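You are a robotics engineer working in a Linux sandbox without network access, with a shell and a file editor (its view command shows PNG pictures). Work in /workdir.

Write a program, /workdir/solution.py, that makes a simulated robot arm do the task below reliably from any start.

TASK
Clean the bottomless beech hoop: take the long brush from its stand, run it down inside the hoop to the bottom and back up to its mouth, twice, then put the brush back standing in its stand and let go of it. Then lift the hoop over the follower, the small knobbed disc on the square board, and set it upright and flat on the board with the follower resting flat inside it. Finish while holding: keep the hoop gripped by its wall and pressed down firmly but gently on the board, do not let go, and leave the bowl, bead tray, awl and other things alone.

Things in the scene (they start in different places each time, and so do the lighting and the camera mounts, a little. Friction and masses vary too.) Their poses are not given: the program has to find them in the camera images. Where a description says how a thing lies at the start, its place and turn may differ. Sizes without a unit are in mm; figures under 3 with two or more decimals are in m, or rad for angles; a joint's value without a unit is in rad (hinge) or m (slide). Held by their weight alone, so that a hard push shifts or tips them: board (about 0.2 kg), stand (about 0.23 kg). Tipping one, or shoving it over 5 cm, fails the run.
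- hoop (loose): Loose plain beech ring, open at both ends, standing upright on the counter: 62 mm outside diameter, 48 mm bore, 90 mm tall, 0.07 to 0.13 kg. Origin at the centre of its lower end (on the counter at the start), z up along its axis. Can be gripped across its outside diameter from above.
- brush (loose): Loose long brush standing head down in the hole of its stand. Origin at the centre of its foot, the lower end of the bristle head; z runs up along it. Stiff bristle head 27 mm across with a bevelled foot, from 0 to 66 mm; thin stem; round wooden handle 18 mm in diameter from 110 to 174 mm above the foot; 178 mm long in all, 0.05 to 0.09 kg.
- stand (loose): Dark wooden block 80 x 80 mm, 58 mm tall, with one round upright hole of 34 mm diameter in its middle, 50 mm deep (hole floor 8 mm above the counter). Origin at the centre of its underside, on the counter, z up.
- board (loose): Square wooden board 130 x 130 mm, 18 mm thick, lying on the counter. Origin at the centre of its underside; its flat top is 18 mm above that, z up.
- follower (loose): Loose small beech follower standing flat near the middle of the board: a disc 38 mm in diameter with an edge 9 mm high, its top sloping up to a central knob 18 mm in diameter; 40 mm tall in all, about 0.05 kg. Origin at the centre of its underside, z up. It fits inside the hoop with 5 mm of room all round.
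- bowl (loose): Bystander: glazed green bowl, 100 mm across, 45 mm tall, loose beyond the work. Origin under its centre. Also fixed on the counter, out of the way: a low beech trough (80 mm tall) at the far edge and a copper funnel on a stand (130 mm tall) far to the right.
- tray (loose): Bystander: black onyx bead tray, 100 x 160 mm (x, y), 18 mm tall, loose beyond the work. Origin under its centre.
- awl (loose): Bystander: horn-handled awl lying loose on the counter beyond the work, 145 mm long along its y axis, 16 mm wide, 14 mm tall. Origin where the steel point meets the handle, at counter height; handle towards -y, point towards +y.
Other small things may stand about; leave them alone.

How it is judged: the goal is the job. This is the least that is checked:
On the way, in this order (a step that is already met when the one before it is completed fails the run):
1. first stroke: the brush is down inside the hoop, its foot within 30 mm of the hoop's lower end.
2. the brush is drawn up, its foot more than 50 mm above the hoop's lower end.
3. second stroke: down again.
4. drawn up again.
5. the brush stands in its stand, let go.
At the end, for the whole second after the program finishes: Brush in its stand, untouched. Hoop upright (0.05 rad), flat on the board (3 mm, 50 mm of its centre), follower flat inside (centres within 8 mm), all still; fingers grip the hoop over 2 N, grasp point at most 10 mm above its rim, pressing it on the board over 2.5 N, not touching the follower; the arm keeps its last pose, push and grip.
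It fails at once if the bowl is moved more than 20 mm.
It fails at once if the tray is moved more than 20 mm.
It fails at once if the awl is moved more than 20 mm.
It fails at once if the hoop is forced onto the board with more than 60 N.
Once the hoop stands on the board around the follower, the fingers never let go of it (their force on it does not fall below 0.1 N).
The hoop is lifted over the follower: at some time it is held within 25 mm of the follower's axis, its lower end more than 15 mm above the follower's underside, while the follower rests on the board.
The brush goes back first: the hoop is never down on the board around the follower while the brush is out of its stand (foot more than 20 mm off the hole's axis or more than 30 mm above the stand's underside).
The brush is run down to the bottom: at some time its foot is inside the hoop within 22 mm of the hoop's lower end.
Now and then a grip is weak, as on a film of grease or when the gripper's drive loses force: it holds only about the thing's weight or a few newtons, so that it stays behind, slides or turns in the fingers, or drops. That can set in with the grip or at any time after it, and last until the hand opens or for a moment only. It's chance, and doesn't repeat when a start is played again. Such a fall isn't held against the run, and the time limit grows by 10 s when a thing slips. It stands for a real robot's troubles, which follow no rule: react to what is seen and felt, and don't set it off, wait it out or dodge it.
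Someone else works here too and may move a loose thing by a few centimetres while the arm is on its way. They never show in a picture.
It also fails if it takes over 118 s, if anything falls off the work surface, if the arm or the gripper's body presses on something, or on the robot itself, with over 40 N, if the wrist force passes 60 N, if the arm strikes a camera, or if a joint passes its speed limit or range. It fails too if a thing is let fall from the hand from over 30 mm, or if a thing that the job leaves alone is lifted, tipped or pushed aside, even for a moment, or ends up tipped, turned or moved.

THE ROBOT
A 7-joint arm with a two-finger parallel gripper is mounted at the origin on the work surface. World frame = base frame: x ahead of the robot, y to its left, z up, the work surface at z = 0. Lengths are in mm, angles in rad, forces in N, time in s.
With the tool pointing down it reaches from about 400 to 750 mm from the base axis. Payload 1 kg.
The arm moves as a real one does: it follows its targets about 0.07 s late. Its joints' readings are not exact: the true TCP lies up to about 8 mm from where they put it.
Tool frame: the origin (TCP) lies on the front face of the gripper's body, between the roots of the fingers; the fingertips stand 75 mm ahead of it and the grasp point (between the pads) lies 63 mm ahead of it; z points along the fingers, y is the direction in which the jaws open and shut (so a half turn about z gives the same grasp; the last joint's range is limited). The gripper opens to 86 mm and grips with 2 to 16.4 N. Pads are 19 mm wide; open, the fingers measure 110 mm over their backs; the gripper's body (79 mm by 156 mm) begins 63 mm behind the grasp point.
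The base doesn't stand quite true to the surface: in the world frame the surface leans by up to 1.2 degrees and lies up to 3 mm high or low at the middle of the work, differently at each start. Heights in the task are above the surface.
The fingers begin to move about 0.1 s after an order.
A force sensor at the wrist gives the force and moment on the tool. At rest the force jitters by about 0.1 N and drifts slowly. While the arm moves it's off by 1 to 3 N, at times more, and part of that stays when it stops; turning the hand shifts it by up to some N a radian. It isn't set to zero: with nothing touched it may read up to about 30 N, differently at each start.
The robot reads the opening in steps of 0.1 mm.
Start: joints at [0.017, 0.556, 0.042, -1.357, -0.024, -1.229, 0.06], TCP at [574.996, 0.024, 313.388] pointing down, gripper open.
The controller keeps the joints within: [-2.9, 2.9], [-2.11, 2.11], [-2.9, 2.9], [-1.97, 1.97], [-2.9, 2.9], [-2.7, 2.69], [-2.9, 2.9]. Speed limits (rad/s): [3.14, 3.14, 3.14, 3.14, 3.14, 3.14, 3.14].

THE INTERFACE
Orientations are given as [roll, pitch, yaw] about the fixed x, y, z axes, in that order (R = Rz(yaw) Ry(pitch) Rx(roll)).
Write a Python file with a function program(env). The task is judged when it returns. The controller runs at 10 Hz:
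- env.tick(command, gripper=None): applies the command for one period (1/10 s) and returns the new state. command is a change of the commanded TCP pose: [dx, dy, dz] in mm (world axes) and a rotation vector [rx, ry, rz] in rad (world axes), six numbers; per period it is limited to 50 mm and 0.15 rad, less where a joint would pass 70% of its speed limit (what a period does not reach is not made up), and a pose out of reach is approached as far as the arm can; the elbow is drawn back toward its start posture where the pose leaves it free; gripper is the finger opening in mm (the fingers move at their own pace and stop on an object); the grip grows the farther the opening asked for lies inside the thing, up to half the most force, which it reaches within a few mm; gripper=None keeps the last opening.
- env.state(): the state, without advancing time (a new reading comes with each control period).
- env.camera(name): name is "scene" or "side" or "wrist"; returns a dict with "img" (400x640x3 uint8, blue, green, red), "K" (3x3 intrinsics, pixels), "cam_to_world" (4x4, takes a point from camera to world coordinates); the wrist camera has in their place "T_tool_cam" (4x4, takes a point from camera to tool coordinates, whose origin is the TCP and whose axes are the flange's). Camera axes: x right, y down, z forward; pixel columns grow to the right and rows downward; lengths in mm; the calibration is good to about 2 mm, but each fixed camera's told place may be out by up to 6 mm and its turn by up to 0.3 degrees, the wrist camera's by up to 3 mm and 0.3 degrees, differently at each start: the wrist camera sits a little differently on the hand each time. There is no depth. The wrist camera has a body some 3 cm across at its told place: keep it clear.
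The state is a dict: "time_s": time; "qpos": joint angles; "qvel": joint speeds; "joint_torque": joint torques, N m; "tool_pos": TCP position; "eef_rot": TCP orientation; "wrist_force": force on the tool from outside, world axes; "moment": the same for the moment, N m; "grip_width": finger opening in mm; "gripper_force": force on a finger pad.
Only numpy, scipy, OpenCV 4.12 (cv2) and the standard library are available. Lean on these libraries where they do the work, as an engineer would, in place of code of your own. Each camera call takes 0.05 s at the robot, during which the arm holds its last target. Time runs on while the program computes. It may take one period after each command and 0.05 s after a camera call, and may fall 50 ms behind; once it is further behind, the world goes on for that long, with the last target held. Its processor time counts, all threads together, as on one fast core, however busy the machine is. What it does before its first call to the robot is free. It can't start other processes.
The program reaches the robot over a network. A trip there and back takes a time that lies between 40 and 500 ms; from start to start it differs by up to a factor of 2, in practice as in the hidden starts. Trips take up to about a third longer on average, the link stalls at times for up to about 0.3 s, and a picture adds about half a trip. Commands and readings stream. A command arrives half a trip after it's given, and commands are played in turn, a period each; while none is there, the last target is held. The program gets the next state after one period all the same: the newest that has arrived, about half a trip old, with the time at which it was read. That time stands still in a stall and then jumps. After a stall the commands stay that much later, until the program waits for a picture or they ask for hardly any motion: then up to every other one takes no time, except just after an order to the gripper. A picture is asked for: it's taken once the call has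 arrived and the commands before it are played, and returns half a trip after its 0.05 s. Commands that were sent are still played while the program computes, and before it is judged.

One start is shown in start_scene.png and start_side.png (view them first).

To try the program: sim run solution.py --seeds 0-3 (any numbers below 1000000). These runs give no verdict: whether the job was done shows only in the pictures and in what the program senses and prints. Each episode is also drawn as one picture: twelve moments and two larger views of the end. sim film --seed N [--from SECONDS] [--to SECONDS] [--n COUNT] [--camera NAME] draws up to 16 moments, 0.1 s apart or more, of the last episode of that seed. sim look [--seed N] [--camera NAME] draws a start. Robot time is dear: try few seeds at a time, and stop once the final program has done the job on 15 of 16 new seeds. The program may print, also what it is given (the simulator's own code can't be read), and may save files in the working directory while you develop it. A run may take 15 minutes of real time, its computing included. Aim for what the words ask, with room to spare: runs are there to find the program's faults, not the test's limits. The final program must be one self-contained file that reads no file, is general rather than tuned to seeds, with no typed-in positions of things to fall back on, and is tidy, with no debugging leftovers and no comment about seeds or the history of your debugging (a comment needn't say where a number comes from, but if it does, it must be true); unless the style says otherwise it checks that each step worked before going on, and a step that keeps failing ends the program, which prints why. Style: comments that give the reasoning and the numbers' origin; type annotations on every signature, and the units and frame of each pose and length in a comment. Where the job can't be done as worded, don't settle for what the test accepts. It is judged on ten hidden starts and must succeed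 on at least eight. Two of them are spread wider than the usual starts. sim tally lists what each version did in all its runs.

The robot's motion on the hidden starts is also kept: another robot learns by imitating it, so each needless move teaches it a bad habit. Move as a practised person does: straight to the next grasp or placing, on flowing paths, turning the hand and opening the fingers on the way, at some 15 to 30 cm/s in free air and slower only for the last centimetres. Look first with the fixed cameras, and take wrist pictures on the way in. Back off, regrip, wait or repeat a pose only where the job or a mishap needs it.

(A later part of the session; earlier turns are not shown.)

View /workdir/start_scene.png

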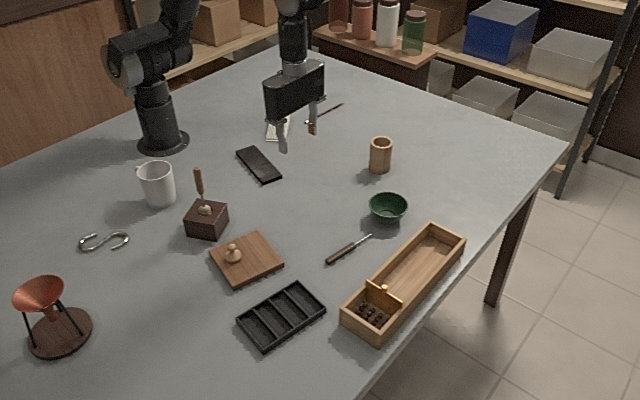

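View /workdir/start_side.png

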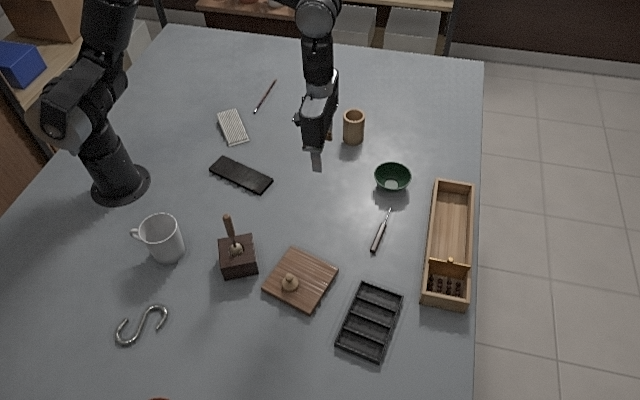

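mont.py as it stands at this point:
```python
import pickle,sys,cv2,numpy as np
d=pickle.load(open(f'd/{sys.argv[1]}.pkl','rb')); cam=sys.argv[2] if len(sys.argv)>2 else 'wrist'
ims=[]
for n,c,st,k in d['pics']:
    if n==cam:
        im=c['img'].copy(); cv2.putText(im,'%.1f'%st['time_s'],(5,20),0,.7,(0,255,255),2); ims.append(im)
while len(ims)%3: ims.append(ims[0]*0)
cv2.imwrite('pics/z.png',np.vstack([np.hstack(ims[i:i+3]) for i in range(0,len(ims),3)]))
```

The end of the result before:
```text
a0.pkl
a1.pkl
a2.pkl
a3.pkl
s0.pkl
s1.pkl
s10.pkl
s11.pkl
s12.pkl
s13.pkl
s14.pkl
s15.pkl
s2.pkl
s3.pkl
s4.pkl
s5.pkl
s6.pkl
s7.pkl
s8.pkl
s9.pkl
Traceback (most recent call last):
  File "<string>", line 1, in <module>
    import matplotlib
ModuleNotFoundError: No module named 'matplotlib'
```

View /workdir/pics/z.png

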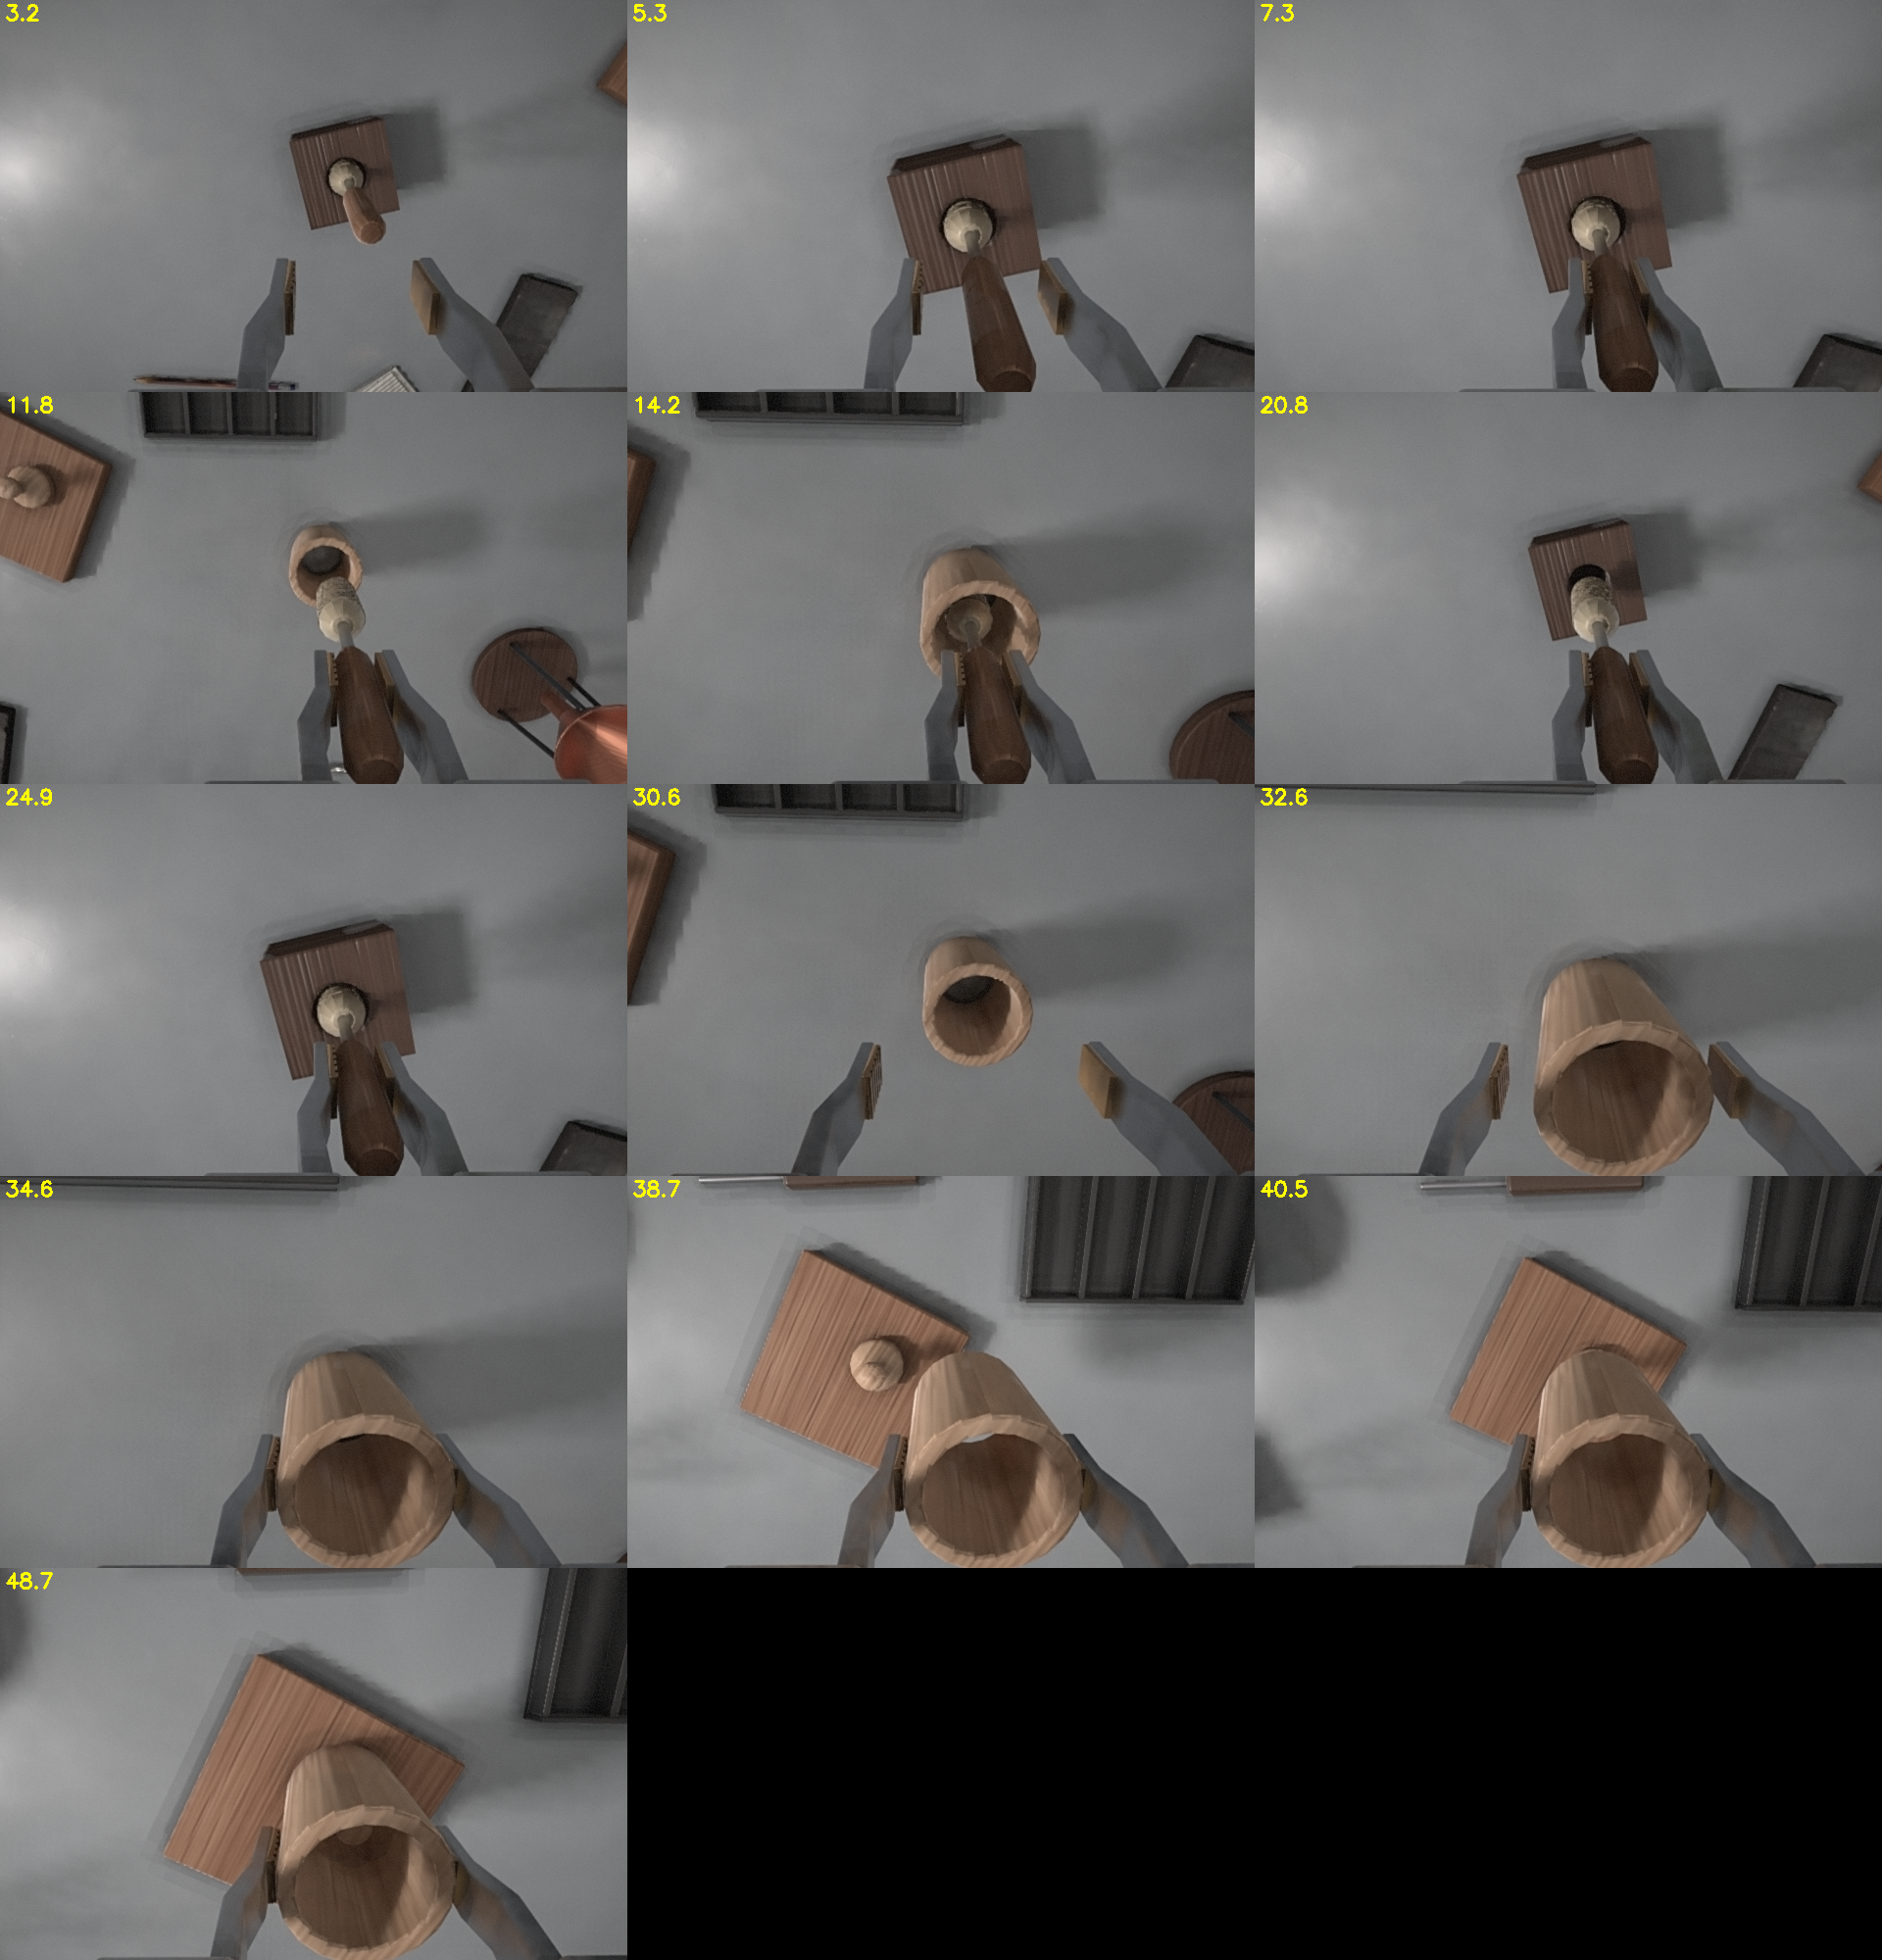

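```bash
cd /workdir; cat > tr.py <<'E'
import pickle,sys,numpy as np
np.set_printoptions(suppress=True,linewidth=200,precision=1)
d=pickle.load(open(f'd/{sys.argv[1]}.pkl','rb')); a,b=map(float,sys.argv[2:4])
p0=np.array([574.996,0.024,313.388]); f0=d['ticks'][0][2]['wrist_force']
for i,(c,g,s) in enumerate(d['ticks']):
    for n,_,st,k in d['pics']:
        if k==i and a<=st['time_s']<=b: print('   PIC',n,'%.2f'%st['time_s'],st['tool_pos'])
    if a<=s['time_s']<=b: print('%.2f'%s['time_s'],'cmd',p0+c[:3],'err',s['tool_pos']-p0-c[:3],'F',s['wrist_force']-f0,'M',(s['moment']*100).round(),g,'w %.1f gf %.1f'%(s['grip_width'],s['gripper_force']), (s['eef_rot']*1000).round())
E
python3 tr.py a3 0 8.5; python3 tr.py a0 20 25;  python3 tr.py a0 42 50; python3 mont.py a3
```

View /workdir/pics/z.png

```text
   PIC scene 0.23 [572.1   1.  310.4]
   PIC side 0.56 [572.1   1.2 310.4]
0.80 cmd [572.4   1.1 312.9] err [-0.3  0.1 -2.5] F [0. 0. 0.] M [  1. -11.   1.] 50 w 85.5 gf 0.0 [-3139.     8.     1.]
0.90 cmd [564.7   4.2 311.5] err [ 7.4 -3.1 -1.1] F [-0.1  0.   0. ] M [ -1. -11.   2.] None w 85.5 gf 0.0 [-3139.     8.     1.]
1.00 cmd [551.9   9.3 309.1] err [20.  -8.2  2. ] F [ 0.3  0.1 -0.4] M [ -1. -14.   1.] None w 84.2 gf 0.0 [-3139.     6.     1.]
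1.09 cmd [533.9  16.6 305.7] err [ 34.9 -14.5   5.5] F [ 1.6 -0.6 -0.9] M [ -2. -17.   2.] None w 71.6 gf 0.0 [-3141.     0.     1.]
1.19 cmd [516.   23.8 302.3] err [ 42.7 -17.7   7.2] F [ 0.8 -1.2 -0.7] M [ -2. -14.   2.] None w 55.0 gf 0.0 [3141.   -1.    1.]
1.29 cmd [503.1  29.  299.9] err [ 42.2 -17.    7.5] F [ 1.7 -0.2  0.1] M [ -1. -22.   1.] None w 50.6 gf 0.0 [3141.   -4.    1.]
1.39 cmd [495.4  32.1 298.5] err [ 30.8 -12.6   5.9] F [-1.1 -0.2  1.4] M [  0. -10.   1.] None w 50.0 gf 0.0 [3140.   -3.    2.]
1.50 cmd [492.9  33.1 298. ] err [15.7 -5.8  3.9] F [-1.5  0.5 -1.2] M [ 3. -5.  1.] None w 50.0 gf 0.0 [3141.   -5.    3.]
1.59 cmd [492.9  33.1 298. ] err [ 6.4 -2.2  2.5] F [-1.2 -0.8  1.2] M [ 2. -5.  2.] None w 50.0 gf 0.0 [3140.   -6.    3.]
   PIC wrist 1.95 [492.7  32.8 298.6]
   PIC scene 2.27 [492.7  33.1 298.7]
2.42 cmd [492.3  33.9 294.8] err [ 0.4 -0.8  3.9] F [-0.1 -0.3  0. ] M [  0. -10.   1.] None w 50.0 gf 0.0 [3139.  -10.   -0.]
2.50 cmd [490.5  36.4 285.2] err [ 2.2 -3.2 13.4] F [-0.1 -0.3 -0.3] M [ -0. -10.   1.] None w 50.0 gf 0.0 [3139.  -10.   -0.]
2.63 cmd [488.   39.8 271.2] err [ 5.5 -6.5 27.1] F [ 0.8  0.  -0.1] M [ -1. -13.   2.] None w 50.0 gf 0.0 [3140.  -15.   -2.]
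2.72 cmd [485.9  42.7 256.9] err [ 7.2 -8.2 37. ] F [1.  0.  0.5] M [ -1. -13.   1.] None w 50.0 gf 0.0 [3140.  -17.   -2.]
2.83 cmd [484.3  44.8 243.3] err [ 5.6 -6.7 36.5] F [0.  0.6 0.7] M [ -0. -10.   2.] None w 50.0 gf 0.0 [3140.  -12.   -1.]
2.92 cmd [483.5  45.9 233.4] err [ 3.7 -4.3 31.7] F [-0.5  0.  -0.7] M [ 1. -9.  1.] None w 50.0 gf 0.0 [3140.  -10.   -0.]
3.03 cmd [482.9  46.7 223.6] err [ 2.3 -2.4 26.2] F [-0.6 -0.6 -0.7] M [  0. -10.   1.] None w 50.0 gf 0.0 [3140.  -10.   -0.]
3.12 cmd [482.5  47.2 213.8] err [ 1.3 -1.3 24.6] F [-1.8  0.8 -1.1] M [ 1. -8.  1.] None w 50.0 gf 0.0 [3140.   -8.    0.]
3.22 cmd [482.4  47.5 204. ] err [ 1.4 -0.9 25.9] F [ 0.  -1.2  0.6] M [ -0. -10.   1.] None w 50.0 gf 0.0 [3140.  -10.   -0.]
3.33 cmd [482.3  47.5 194.9] err [ 0.7 -0.3 24.2] F [ 0.2 -0.7  0.8] M [-0. -9.  1.] None w 50.0 gf 0.0 [3140.  -10.   -1.]
3.42 cmd [482.3  47.5 191.6] err [ 0.4  0.  17.6] F [-1.1  0.4  0.6] M [ -0. -10.   1.] None w 50.0 gf 0.0 [3140.   -9.   -1.]
3.53 cmd [482.3  47.5 191.6] err [0.1 0.1 7.1] F [-0.6  0.9 -0.1] M [ -0. -10.   1.] None w 50.0 gf 0.0 [3139.   -8.   -3.]
   PIC wrist 3.85 [482.2  47.4 191.1]
   PIC scene 4.16 [482.2  47.4 191.2]
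4.26 cmd [482.3  47.5 191.6] err [-0.1 -0.1 -0.4] F [0.1 0.1 0.2] M [  0. -11.   2.] 0 w 50.0 gf 0.0 [3139.   -8.   -1.]
4.36 cmd [482.3  47.5 191.6] err [-0.2 -0.  -0.5] F [-0.1 -0.2  0. ] M [  0. -10.   1.] None w 50.0 gf 0.0 [3139.   -8.   -1.]
4.46 cmd [482.3  47.5 191.6] err [-0.1 -0.1 -0.4] F [-0.5 -0.   0.3] M [ -1. -10.   1.] None w 49.8 gf 0.0 [3139.   -8.   -0.]
4.56 cmd [482.3  47.5 191.6] err [-0.4  0.1 -0.4] F [-0.4  0.2  0. ] M [-0. -9.  1.] None w 37.4 gf 0.0 [3139.   -7.   -1.]
4.66 cmd [482.3  47.5 191.6] err [-0.4 -0.1 -0.3] F [-0.2  0.1  0.4] M [ -2. -10.   0.] None w 19.8 gf 0.1 [3139.   -8.   -1.]
4.76 cmd [482.3  47.5 191.6] err [-0.5  0.  -0.3] F [-0.2  0.4 -0.5] M [  1. -10.   2.] None w 17.7 gf 8.2 [3139.   -8.   -1.]
4.86 cmd [482.3  47.5 191.6] err [-0.7 -0.1 -0.3] F [-0.2  0.4 -0.3] M [ -5. -10.   1.] None w 17.7 gf 8.2 [3139.   -8.   -1.]
4.94 cmd [482.3  47.5 191.6] err [-0.7 -0.1 -0.2] F [-0.3  0.2 -0.3] M [  0. -10.   1.] None w 17.8 gf 5.2 [3139.   -8.   -1.]
5.07 cmd [482.3  47.5 191.6] err [-0.9 -0.1 -0.2] F [-0.  -0.  -0.2] M [  0. -10.   2.] None w 17.8 gf 5.2 [3139.   -8.   -1.]
5.17 cmd [482.3  47.5 191.6] err [-1.  -0.1 -0.2] F [-0.1  0.1 -0.6] M [  1. -10.   2.] None w 17.8 gf 5.2 [3139.   -8.   -1.]
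5.27 cmd [482.3  47.5 191.6] err [-0.5 -0.1  0.2] F [ 0.4 -0.  -0.9] M [  0. -10.   1.] None w 17.8 gf 5.2 [3139.   -9.   -1.]
   PIC wrist 5.60 [482.5  47.4 191.8]
   PIC scene 5.92 [482.3  47.4 191.6]
6.02 cmd [482.4  47.4 195. ] err [-0.   0.  -3.4] F [0.1 0.1 0.3] M [-0. -9.  2.] None w 17.8 gf 5.2 [3139.   -8.   -1.]
6.12 cmd [482.4  47.3 205.4] err [ -0.1   0.1 -13.8] F [0.1 0.  0.3] M [-1. -9.  2.] None w 17.8 gf 5.2 [3139.   -8.   -1.]
6.22 cmd [482.6  47.1 222.6] err [ -0.9   0.3 -30.8] F [-0.6  0.  -0.8] M [ 1. -9.  1.] None w 17.8 gf 5.2 [3139.   -4.   -1.]
6.33 cmd [482.7  46.9 242.5] err [ -2.2   0.6 -46.8] F [-1.2  0.4 -1.9] M [ 3. -8.  1.] None w 17.8 gf 5.2 [3138.    4.   -1.]
6.43 cmd [482.9  46.7 262.3] err [ -1.4   0.7 -49.7] F [ 0.8 -0.2 -1.9] M [ -1. -12.   1.] None w 17.8 gf 5.2 [3140.    1.   -1.]
6.53 cmd [483.7  44.2 281.2] err [ -1.9   3.5 -49.1] F [-1.6  0.2 -0.8] M [-0. -8.  1.] None w 17.7 gf 5.2 [-3141.    -1.    -1.]
6.60 cmd [485.9  36.8 294.3] err [ -3.7  10.9 -49.5] F [ 0.5 -0.1  1.9] M [  0. -11.   2.] None w 17.3 gf 5.1 [-3141.    -3.    -0.]
6.73 cmd [489.7  24.5 302.4] err [ -7.1  23.1 -31.8] F [0.5 1.  0.3] M [ 1. -9.  1.] None w 1.3 gf 0.0 [-3141.    -3.     1.]
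6.83 cmd [495.4   5.6 305.5] err [-10.9  38.9 -18.2] F [-0.4  1.2 -0.2] M [  6. -10.   1.] None w 0.5 gf 0.0 [-3139.    -6.     4.]
6.92 cmd [502.5 -18.  306.4] err [-15.4  53.3  -9.5] F [0.3 0.6 0.6] M [ 4. -8.  1.] None w 0.5 gf 0.0 [-3140.    -5.     5.]
7.03 cmd [509.6 -41.8 307.3] err [-17.1  60.3  -3.3] F [ 0.8 -0.4 -0.6] M [  4. -11.   1.] None w 0.5 gf 0.0 [-3140.    -8.     6.]
7.13 cmd [516.8 -65.6 308.2] err [-18.5  63.3   0.9] F [ 1.5  1.1 -2.2] M [ 4. -6.  2.] None w 0.5 gf 0.0 [-3141.   -13.     5.]
7.22 cmd [523.9 -89.3 309. ] err [-20.3  67.9   0. ] F [-0.3 -0.2 -1.3] M [-0. -7.  2.] None w 0.5 gf 0.0 [3140.  -12.    4.]
7.32 cmd [ 531.1 -113.1  309.9] err [-20.2  68.5   0.1] F [-0.5 -0.2  0.4] M [  3. -12.   1.] None w 0.5 gf 0.0 [3140.  -13.    4.]
7.42 cmd [ 538.2 -136.9  310.8] err [-20.8  66.5   0.1] F [-0.2  0.3 -0.9] M [-1. -8.  1.] None w 0.5 gf 0.0 [3138.  -12.   -0.]
7.53 cmd [ 545.  -159.5  311.6] err [-20.4  62.1   0.4] F [ 1.7 -0.3 -1.2] M [ 1. -8.  1.] None w 0.5 gf 0.0 [3137.  -11.   -4.]
7.62 cmd [ 550.  -176.   312.2] err [-18.3  55.1   0.5] F [ 0.6  0.9 -0.4] M [ 2. -9.  2.] None w 0.5 gf 0.0 [3139.  -11.   -5.]
7.73 cmd [ 553.  -185.9  312.6] err [-13.6  39.9   0.9] F [ 0.2 -0.9  0.6] M [-1. -9.  2.] None w 0.5 gf 0.0 [3138.  -11.   -5.]
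7.83 cmd [ 554.  -189.2  312.7] err [-8.7 21.5  1.1] F [ 0.6 -2.7  0.4] M [ -6. -12.   2.] None w 0.5 gf 0.0 [3137.  -11.   -7.]
7.93 cmd [ 554.  -189.2  312.7] err [-4.5  7.3  1.3] F [-0.8 -0.1  1. ] M [ -5. -12.   2.] None w 0.5 gf 0.0 [3137.  -10.   -7.]
   PIC wrist 8.27 [ 554.1 -188.   313.1]
20.04 cmd [523.  312.6 286.6] err [ -2.3 -12.5  50.7] F [-0.6  0.5 -0.1] M [ 44. -21.  -2.] None w 17.7 gf 8.2 [-3139.   -15.     1.]
20.16 cmd [523.3 312.3 276.6] err [-2.7 -3.1 51.3] F [-0.5 -1.7 -0.2] M [ 34. -16.  -2.] None w 17.7 gf 8.2 [3140.  -10.   -0.]
20.26 cmd [523.4 312.2 273.2] err [-0.   3.8 42.8] F [1.2 0.5 1.2] M [ 41. -29.  -2.] None w 17.7 gf 8.2 [-3136.   -17.     2.]
20.36 cmd [523.4 312.2 273.2] err [-0.6  4.4 24.6] F [-1.6 -0.1 -1.6] M [ 37. -16.  -2.] None w 17.7 gf 8.2 [-3138.   -12.     4.]
   PIC wrist 20.84 [523.8 312.7 274.1]
   PIC scene 21.29 [523.5 312.2 273.4]
21.39 cmd [523.2 312.  269.9] err [0.3 0.2 3. ] F [-0.1  0.4 -0.3] M [ 36. -20.  -3.] None w 17.7 gf 8.2 [3139.   -9.   -1.]
21.50 cmd [522.7 311.7 264.1] err [0.7 0.5 8.9] F [-0.1  0.5 -0.5] M [ 37. -20.  -3.] None w 17.7 gf 8.2 [3139.   -9.   -1.]
21.61 cmd [522.4 311.4 258.3] err [ 1.2  0.8 14.7] F [-0.2  0.6 -0.4] M [ 35. -18.  -2.] None w 17.7 gf 8.2 [3139.   -9.   -1.]
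21.68 cmd [522.2 311.3 252.4] err [ 1.5  0.9 19.3] F [ 0.3  1.1 -0.2] M [ 37. -22.  -2.] None w 17.7 gf 8.2 [3140.  -10.   -1.]
21.80 cmd [522.2 311.3 246.6] err [ 0.7  0.5 19.1] F [ 0.3  0.7 -0.1] M [ 37. -21.  -2.] None w 17.7 gf 8.2 [3140.   -9.   -1.]
21.88 cmd [522.2 311.3 240.7] err [ 0.2  0.3 20.1] F [ 0.1 -0.3 -0.1] M [ 35. -19.  -3.] None w 17.7 gf 8.2 [3139.   -8.   -1.]
21.98 cmd [522.2 311.3 234.8] err [-0.1  0.  19.7] F [-0.6  0.1 -0.4] M [ 36. -21.  -3.] None w 17.7 gf 8.2 [3139.   -8.   -1.]
22.08 cmd [522.2 311.3 229. ] err [-0.   0.  19.8] F [ 0.5 -0.4  0.1] M [ 36. -21.  -2.] None w 17.7 gf 8.2 [3139.   -8.   -1.]
22.15 cmd [522.2 311.3 223.1] err [-0.   0.1 21.8] F [ 0.1  0.3 -1.2] M [ 37. -21.  -3.] None w 17.7 gf 8.2 [3139.   -9.   -1.]
22.15 cmd [522.2 311.3 217.3] err [-0.   0.1 27.7] F [ 0.1  0.3 -1.2] M [ 37. -21.  -3.] None w 17.7 gf 8.2 [3139.   -9.   -1.]
22.38 cmd [522.2 311.3 211.4] err [ 0.3  0.2 21.9] F [ 0.1  1.1 -0.5] M [ 37. -22.  -3.] None w 17.7 gf 8.2 [3140.  -10.   -1.]
22.48 cmd [522.2 311.3 206.7] err [-0.6 -0.2 21.2] F [-0.3  0.1 -1.6] M [ 35. -20.  -3.] None w 17.7 gf 8.2 [3138.   -6.   -1.]
22.56 cmd [522.2 311.3 205.7] err [ 0.   0.  21.8] F [-0.3 -0.1  0.4] M [ 33. -19.  -3.] None w 17.7 gf 8.2 [3139.   -9.   -1.]
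22.71 cmd [522.2 311.3 204.9] err [-0.2 -0.1 13.8] F [ 0.3  0.2 -0.4] M [ 34. -18.  -3.] None w 17.7 gf 8.2 [3139.   -8.   -1.]
22.79 cmd [522.2 311.3 204.1] err [-0.2  0.   9.4] F [ 0.2  0.3 -0.8] M [ 37. -22.  -2.] None w 17.7 gf 8.2 [3139.   -8.   -1.]
22.90 cmd [522.2 311.3 203.3] err [-0.1 -0.   4.5] F [-0.1  0.9 -0.4] M [ 36. -21.  -3.] None w 17.7 gf 8.2 [3139.   -8.   -1.]
22.99 cmd [522.2 311.3 202.6] err [-0.5 -0.2  2.5] F [-0.7  0.2 -1. ] M [ 34. -18.  -3.] None w 17.7 gf 8.2 [3138.   -7.   -1.]
23.08 cmd [522.2 311.3 201.8] err [0.1 0.1 3.5] F [-0.1  0.1  0. ] M [ 36. -22.  -3.] None w 17.7 gf 8.2 [3139.   -9.   -1.]
23.18 cmd [522.2 311.3 201. ] err [0.  0.  3.8] F [-0.5  0.2 -0.8] M [ 34. -19.  -2.] None w 17.7 gf 8.2 [3139.   -9.   -1.]
23.30 cmd [522.2 311.3 200.2] err [0.3 0.2 3.8] F [-0.1  0.3 -0.2] M [ 37. -20.  -2.] None w 17.7 gf 8.2 [3140.  -10.   -1.]
23.39 cmd [522.2 311.3 199.4] err [0.  0.  3.6] F [-0.2  0.3 -0.5] M [ 35. -19.  -2.] None w 17.7 gf 8.2 [3139.   -9.   -1.]
23.49 cmd [522.2 311.3 198.8] err [-0.  -0.   3.3] F [ 0.1  0.8 -0.4] M [ 37. -20.  -2.] None w 17.7 gf 8.2 [3139.   -9.   -1.]
23.60 cmd [522.2 311.3 198.4] err [0.2 0.  3.2] F [0.5 0.1 0.5] M [ 33. -19.  -3.] None w 17.7 gf 8.2 [3139.   -9.   -1.]
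23.69 cmd [522.2 311.3 198.4] err [ 0.5 -0.   3.1] F [-1.  -0.3  2.5] M [ 31. -13.  -3.] None w 17.7 gf 8.2 [3140.  -10.   -1.]
23.77 cmd [522.2 311.3 198.4] err [0.8 0.  3.1] F [-0.5  0.   4.8] M [27. -8. -2.] None w 17.7 gf 8.2 [3140.  -11.   -1.]
23.88 cmd [522.2 311.3 198.4] err [1.3 0.1 3. ] F [-0.7 -0.4  7.3] M [23. -2. -2.] None w 17.7 gf 8.2 [3140.  -13.   -1.]
24.00 cmd [522.2 311.3 198.4] err [1.6 0.1 3. ] F [-1.  -0.4  8.4] M [22. -1. -2.] None w 17.7 gf 8.2 [3141.  -14.   -1.]
24.06 cmd [522.2 311.3 198.4] err [1.6 0.1 3. ] F [-0.8 -0.3  8.4] M [23. -1. -2.] None w 17.7 gf 8.2 [3140.  -14.   -1.]
24.06 cmd [522.2 311.3 198.4] err [1.6 0.1 3. ] F [-0.8 -0.3  8.4] M [23. -1. -2.] None w 17.7 gf 8.2 [3140.  -14.   -1.]
24.29 cmd [522.2 311.3 198.4] err [1.5 0.  3. ] F [-0.6 -0.4  8.8] M [24. -3. -2.] None w 17.7 gf 8.2 [3140.  -14.   -1.]
   PIC wrist 24.86 [523.5 311.3 201.3]
42.01 cmd [631.7 -34.7 151.6] err [-0.1 -0.6 10.4] F [ 0.7  0.  -1.2] M [ 37. -20.  -2.] None w 62.8 gf 8.2 [3140.   -9.   -2.]
42.11 cmd [631.7 -34.7 151.6] err [-0.  -0.1  4.6] F [-0.2  0.4 -0.3] M [ 36. -21.  -2.] None w 62.8 gf 8.2 [3140.   -9.   -1.]
42.19 cmd [631.7 -34.7 151.6] err [-0.4  0.   0.6] F [ 0.8  0.4 -1.4] M [ 37. -19.  -3.] None w 62.8 gf 8.2 [3140.   -7.   -1.]
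42.32 cmd [631.7 -34.7 151.6] err [-0.3  0.  -0.6] F [ 0.1 -0.2 -0.9] M [ 36. -19.  -3.] None w 62.8 gf 8.2 [3140.   -7.   -1.]
42.40 cmd [631.7 -34.7 151.6] err [ 0.  -0.  -0.3] F [ 0.2  0.2 -0.6] M [ 36. -24.  -3.] None w 62.8 gf 8.2 [3139.   -9.   -1.]
42.47 cmd [631.7 -34.7 151.6] err [-0.5  0.  -0.8] F [-0.3  0.1 -1.2] M [ 36. -17.  -3.] None w 62.8 gf 8.2 [3139.   -7.   -1.]
42.60 cmd [631.7 -34.7 151.4] err [-0.2 -0.1 -0.2] F [ 0.  -0.  -0.6] M [ 37. -21.  -3.] None w 62.8 gf 8.2 [3139.   -8.   -1.]
42.68 cmd [631.7 -34.7 151.3] err [-0.4 -0.1 -0.3] F [ 0.3  0.3 -1. ] M [ 37. -20.  -3.] None w 62.8 gf 8.2 [3139.   -7.   -1.]
42.79 cmd [631.7 -34.7 151.1] err [-0.2 -0.2  0.2] F [ 0.4  0.1 -0.8] M [ 37. -22.  -3.] None w 62.8 gf 8.2 [3138.   -8.   -1.]
42.91 cmd [631.7 -34.7 150.8] err [-0.3 -0.2  0.3] F [ 0.2  0.6 -1.2] M [ 37. -21.  -3.] None w 62.8 gf 8.2 [3138.   -8.   -1.]
43.02 cmd [631.7 -34.7 150.5] err [-0.2 -0.3  0.6] F [ 0.   0.3 -0.8] M [ 37. -20.  -3.] None w 62.8 gf 8.2 [3138.   -8.   -1.]
43.09 cmd [631.7 -34.7 150.2] err [-0.2 -0.3  0.9] F [ 0.   0.2 -0.7] M [ 37. -20.  -2.] None w 62.8 gf 8.2 [3138.   -8.   -1.]
43.18 cmd [631.7 -34.7 149.9] err [-0.  -0.3  1.3] F [ 0.2  0.4 -0.7] M [ 37. -22.  -3.] None w 62.8 gf 8.2 [3138.   -9.   -0.]
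43.29 cmd [631.7 -34.7 149.6] err [-0.1 -0.2  1.5] F [ 0.  -0.1 -0.6] M [ 37. -21.  -2.] None w 62.8 gf 8.2 [3139.   -9.   -1.]
43.41 cmd [631.7 -34.7 149.4] err [ 0.1 -0.1  1.8] F [-0.   0.5 -1. ] M [ 38. -20.  -2.] None w 62.8 gf 8.2 [3139.  -10.   -1.]
43.50 cmd [631.7 -34.7 149.1] err [ 0.1 -0.1  1.5] F [ 0.4  0.6 -0.8] M [ 37. -22.  -2.] None w 62.8 gf 8.2 [3139.  -10.   -1.]
43.60 cmd [631.7 -34.7 148.8] err [-0.  -0.   1.1] F [-0.   0.3 -1.1] M [ 36. -19.  -2.] None w 62.8 gf 8.2 [3139.   -9.   -1.]
43.67 cmd [631.7 -34.7 148.5] err [ 0.1 -0.   1.2] F [ 0.2  0.2 -0.6] M [ 36. -21.  -2.] None w 62.8 gf 8.2 [3139.   -9.   -1.]
43.79 cmd [631.7 -34.7 148.2] err [ 0.1 -0.   1.2] F [-0.1  0.3 -0.7] M [ 37. -21.  -2.] None w 62.8 gf 8.2 [3139.   -9.   -1.]
43.88 cmd [631.7 -34.7 147.9] err [ 0.2 -0.   1.2] F [ 0.1  0.1 -0.8] M [ 37. -20.  -2.] None w 62.8 gf 8.2 [3139.   -9.   -1.]
44.01 cmd [631.7 -34.7 147.6] err [ 0.2 -0.   1.2] F [-0.   0.1 -0.8] M [ 36. -20.  -3.] None w 62.8 gf 8.2 [3139.   -9.   -1.]
44.09 cmd [631.7 -34.7 147.3] err [ 0.3 -0.   1.3] F [ 0.   0.2 -1. ] M [ 36. -20.  -2.] None w 62.8 gf 8.2 [3139.   -9.   -1.]
44.19 cmd [631.7 -34.7 147. ] err [ 0.3 -0.   1.3] F [ 0.3  0.2 -1. ] M [ 36. -20.  -2.] None w 62.8 gf 8.2 [3139.   -9.   -1.]
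44.32 cmd [631.7 -34.7 146.7] err [ 0.4 -0.   1.4] F [-0.1  0.2 -1. ] M [ 36. -20.  -2.] None w 62.8 gf 8.2 [3139.  -10.   -1.]
44.41 cmd [631.7 -34.7 146.4] err [ 0.5 -0.   1.4] F [-0.4  0.2 -1.2] M [ 36. -20.  -2.] None w 62.8 gf 8.2 [3139.  -10.   -1.]
44.51 cmd [631.7 -34.7 146.1] err [ 0.5 -0.   1.5] F [ 0.2  0.4 -1.1] M [ 37. -20.  -2.] None w 62.8 gf 8.2 [3139.  -10.   -1.]
44.61 cmd [631.7 -34.7 145.8] err [ 0.1 -0.   1.2] F [ 0.  -0.3 -0.7] M [ 36. -19.  -2.] None w 62.8 gf 8.2 [3139.   -9.   -1.]
44.71 cmd [631.7 -34.7 145.5] err [0.  0.  1.1] F [-0.1  0.  -0.9] M [ 37. -20.  -1.] None w 62.8 gf 8.2 [3139.   -9.   -1.]
44.81 cmd [631.7 -34.7 145.2] err [ 0.  -0.   1.1] F [-0.1  0.2 -1. ] M [ 36. -20.  -3.] None w 62.8 gf 8.2 [3139.   -9.   -1.]
44.91 cmd [631.7 -34.7 144.9] err [ 0.  -0.   1.1] F [ 0.2  0.4 -0.8] M [ 36. -21.  -3.] None w 62.8 gf 8.2 [3139.   -9.   -1.]
45.00 cmd [631.7 -34.7 144.6] err [0.  0.  1.1] F [ 0.3  0.2 -0.9] M [ 37. -21.  -3.] None w 62.8 gf 8.2 [3139.   -9.   -1.]
45.08 cmd [631.7 -34.7 144.3] err [0.  0.  1.2] F [-0.1 -0.1 -0.9] M [ 36. -20.  -2.] None w 62.8 gf 8.2 [3139.   -9.   -1.]
45.21 cmd [631.7 -34.7 144. ] err [0.  0.  1.1] F [ 0.  -0.2 -0.8] M [ 36. -21.  -3.] None w 62.8 gf 8.2 [3139.   -9.   -1.]
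45.31 cmd [631.7 -34.7 143.7] err [-0.  -0.   1.1] F [-0.1  0.3 -1.1] M [ 36. -21.  -2.] None w 62.8 gf 8.2 [3139.   -9.   -1.]
45.41 cmd [631.7 -34.7 143.4] err [-0.  -0.   1.1] F [ 0.1  0.2 -1. ] M [ 36. -20.  -2.] None w 62.8 gf 8.2 [3139.   -9.   -1.]
45.51 cmd [631.7 -34.7 143.1] err [-0.   0.   1.1] F [-0.1 -0.1 -1. ] M [ 36. -20.  -2.] None w 62.8 gf 8.2 [3139.   -9.   -1.]
45.56 cmd [631.7 -34.7 142.8] err [ 0.  -0.   1.3] F [-0.2 -0.3 -1. ] M [ 36. -20.  -3.] None w 62.8 gf 8.2 [3139.   -9.   -1.]
45.71 cmd [631.7 -34.7 142.5] err [ 0.  -0.   1.1] F [-0.2  0.2 -0.8] M [ 36. -20.  -3.] None w 62.8 gf 8.2 [3139.   -9.   -1.]
45.80 cmd [631.7 -34.7 142.2] err [-0.   0.   1.1] F [-0.1 -0.  -0.6] M [ 37. -21.  -3.] None w 62.8 gf 8.2 [3139.   -9.   -1.]
45.87 cmd [631.7 -34.7 141.9] err [0.1 0.  1.3] F [ 0.1  0.2 -0.7] M [ 38. -20.  -2.] None w 62.8 gf 8.2 [3139.   -9.   -1.]
45.99 cmd [631.7 -34.7 141.6] err [ 0.2 -0.   1.5] F [-0.3  0.3  0.4] M [ 41. -16.  -2.] None w 62.8 gf 8.2 [3139.   -9.   -1.]
46.10 cmd [631.7 -34.7 141.3] err [ 0.2 -0.   1.8] F [-0.8  0.4  1.6] M [46. -9. -1.] None w 62.8 gf 8.2 [3139.   -9.   -1.]
46.22 cmd [631.7 -34.7 141. ] err [ 0.4 -0.1  2.1] F [-0.6  0.3  3. ] M [51. -5. -0.] None w 62.8 gf 8.2 [3139.  -10.   -1.]
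46.30 cmd [631.7 -34.7 140.7] err [ 0.5 -0.1  2.3] F [-1.   0.4  4.3] M [55. -3. -1.] None w 62.8 gf 8.2 [3139.  -10.   -1.]
46.40 cmd [631.7 -34.7 140.4] err [ 0.5 -0.1  2.6] F [-1.5  0.8  6.4] M [59.  5. -1.] None w 62.8 gf 8.2 [3139.  -10.   -1.]
46.50 cmd [631.7 -34.7 140.1] err [ 0.5 -0.1  2.9] F [-2.1  0.7  7.2] M [62. 12. -1.] None w 62.8 gf 8.2 [3139.  -10.   -1.]
46.60 cmd [631.7 -34.7 139.8] err [ 0.6 -0.2  3.2] F [-1.5  0.2  8. ] M [61. 10. -1.] None w 62.8 gf 8.2 [3138.  -11.   -1.]
46.71 cmd [631.7 -34.7 139.8] err [ 0.8 -0.2  3.2] F [-2.1  0.9  9.1] M [64. 14. -0.] None w 62.8 gf 8.2 [3138.  -11.   -1.]
46.82 cmd [631.7 -34.7 139.8] err [ 0.8 -0.2  3.1] F [-2.4  1.1  9.8] M [71. 19. -0.] None w 62.8 gf 8.2 [3138.  -11.   -1.]
46.91 cmd [631.7 -34.7 139.8] err [ 0.8 -0.2  3.1] F [-2.6  1.3 10.6] M [72. 24.  0.] None w 62.8 gf 8.2 [3138.  -11.   -1.]
46.99 cmd [631.7 -34.7 139.8] err [ 1.2 -0.4  3.1] F [-2.1  1.2 10.5] M [72. 16.  0.] None w 62.8 gf 8.2 [3138.  -13.   -1.]
47.10 cmd [631.7 -34.7 139.8] err [ 1.2 -0.4  3.1] F [-2.   1.  10.3] M [68. 14. -0.] None w 62.8 gf 8.2 [3138.  -13.   -1.]
47.18 cmd [631.7 -34.7 139.8] err [ 1.2 -0.4  3.1] F [-2.1  1.2 10.2] M [71. 14.  0.] None w 62.8 gf 8.2 [3138.  -13.   -1.]
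47.29 cmd [631.7 -34.7 139.8] err [ 1.2 -0.4  3.1] F [-2.   0.9 10.3] M [69. 15.  1.] None w 62.8 gf 8.2 [3138.  -13.   -1.]
47.39 cmd [631.7 -34.7 139.8] err [ 1.2 -0.4  3.1] F [-2.1  0.9 10.4] M [67. 14.  1.] None w 62.8 gf 8.2 [3138.  -13.   -1.]
47.50 cmd [631.7 -34.7 139.8] err [ 1.2 -0.4  3.1] F [-2.1  1.  10.2] M [67. 14.  0.] None w 62.8 gf 8.2 [3138.  -13.   -1.]
47.59 cmd [631.7 -34.7 139.8] err [ 1.2 -0.4  3.1] F [-2.1  0.9 10.4] M [67. 14.  0.] None w 62.8 gf 8.2 [3138.  -13.   -1.]
47.68 cmd [631.7 -34.7 139.8] err [ 1.2 -0.4  3.1] F [-2.1  1.  10.5] M [67. 14.  1.] None w 62.8 gf 8.2 [3138.  -13.   -1.]
47.78 cmd [631.7 -34.7 139.8] err [ 1.2 -0.4  3.1] F [-2.   1.  10.3] M [66. 14. -0.] None w 62.8 gf 8.2 [3138.  -13.   -1.]
47.89 cmd [631.7 -34.7 139.8] err [ 1.2 -0.4  3.1] F [-1.8  0.9 10.3] M [67. 15.  0.] None w 62.8 gf 8.2 [3138.  -13.   -1.]
48.00 cmd [631.7 -34.7 139.8] err [ 1.2 -0.4  3.1] F [-2.2  0.9 10.3] M [67. 15.  0.] None w 62.8 gf 8.2 [3138.  -13.   -1.]
48.10 cmd [631.7 -34.7 139.8] err [ 1.2 -0.4  3.1] F [-2.   1.  10.3] M [68. 14.  0.] None w 62.8 gf 8.2 [3138.  -13.   -1.]
48.21 cmd [631.7 -34.7 139.8] err [ 1.2 -0.4  3.1] F [-2.1  0.8 10.4] M [66. 14. -1.] None w 62.8 gf 8.2 [3138.  -13.   -1.]
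```

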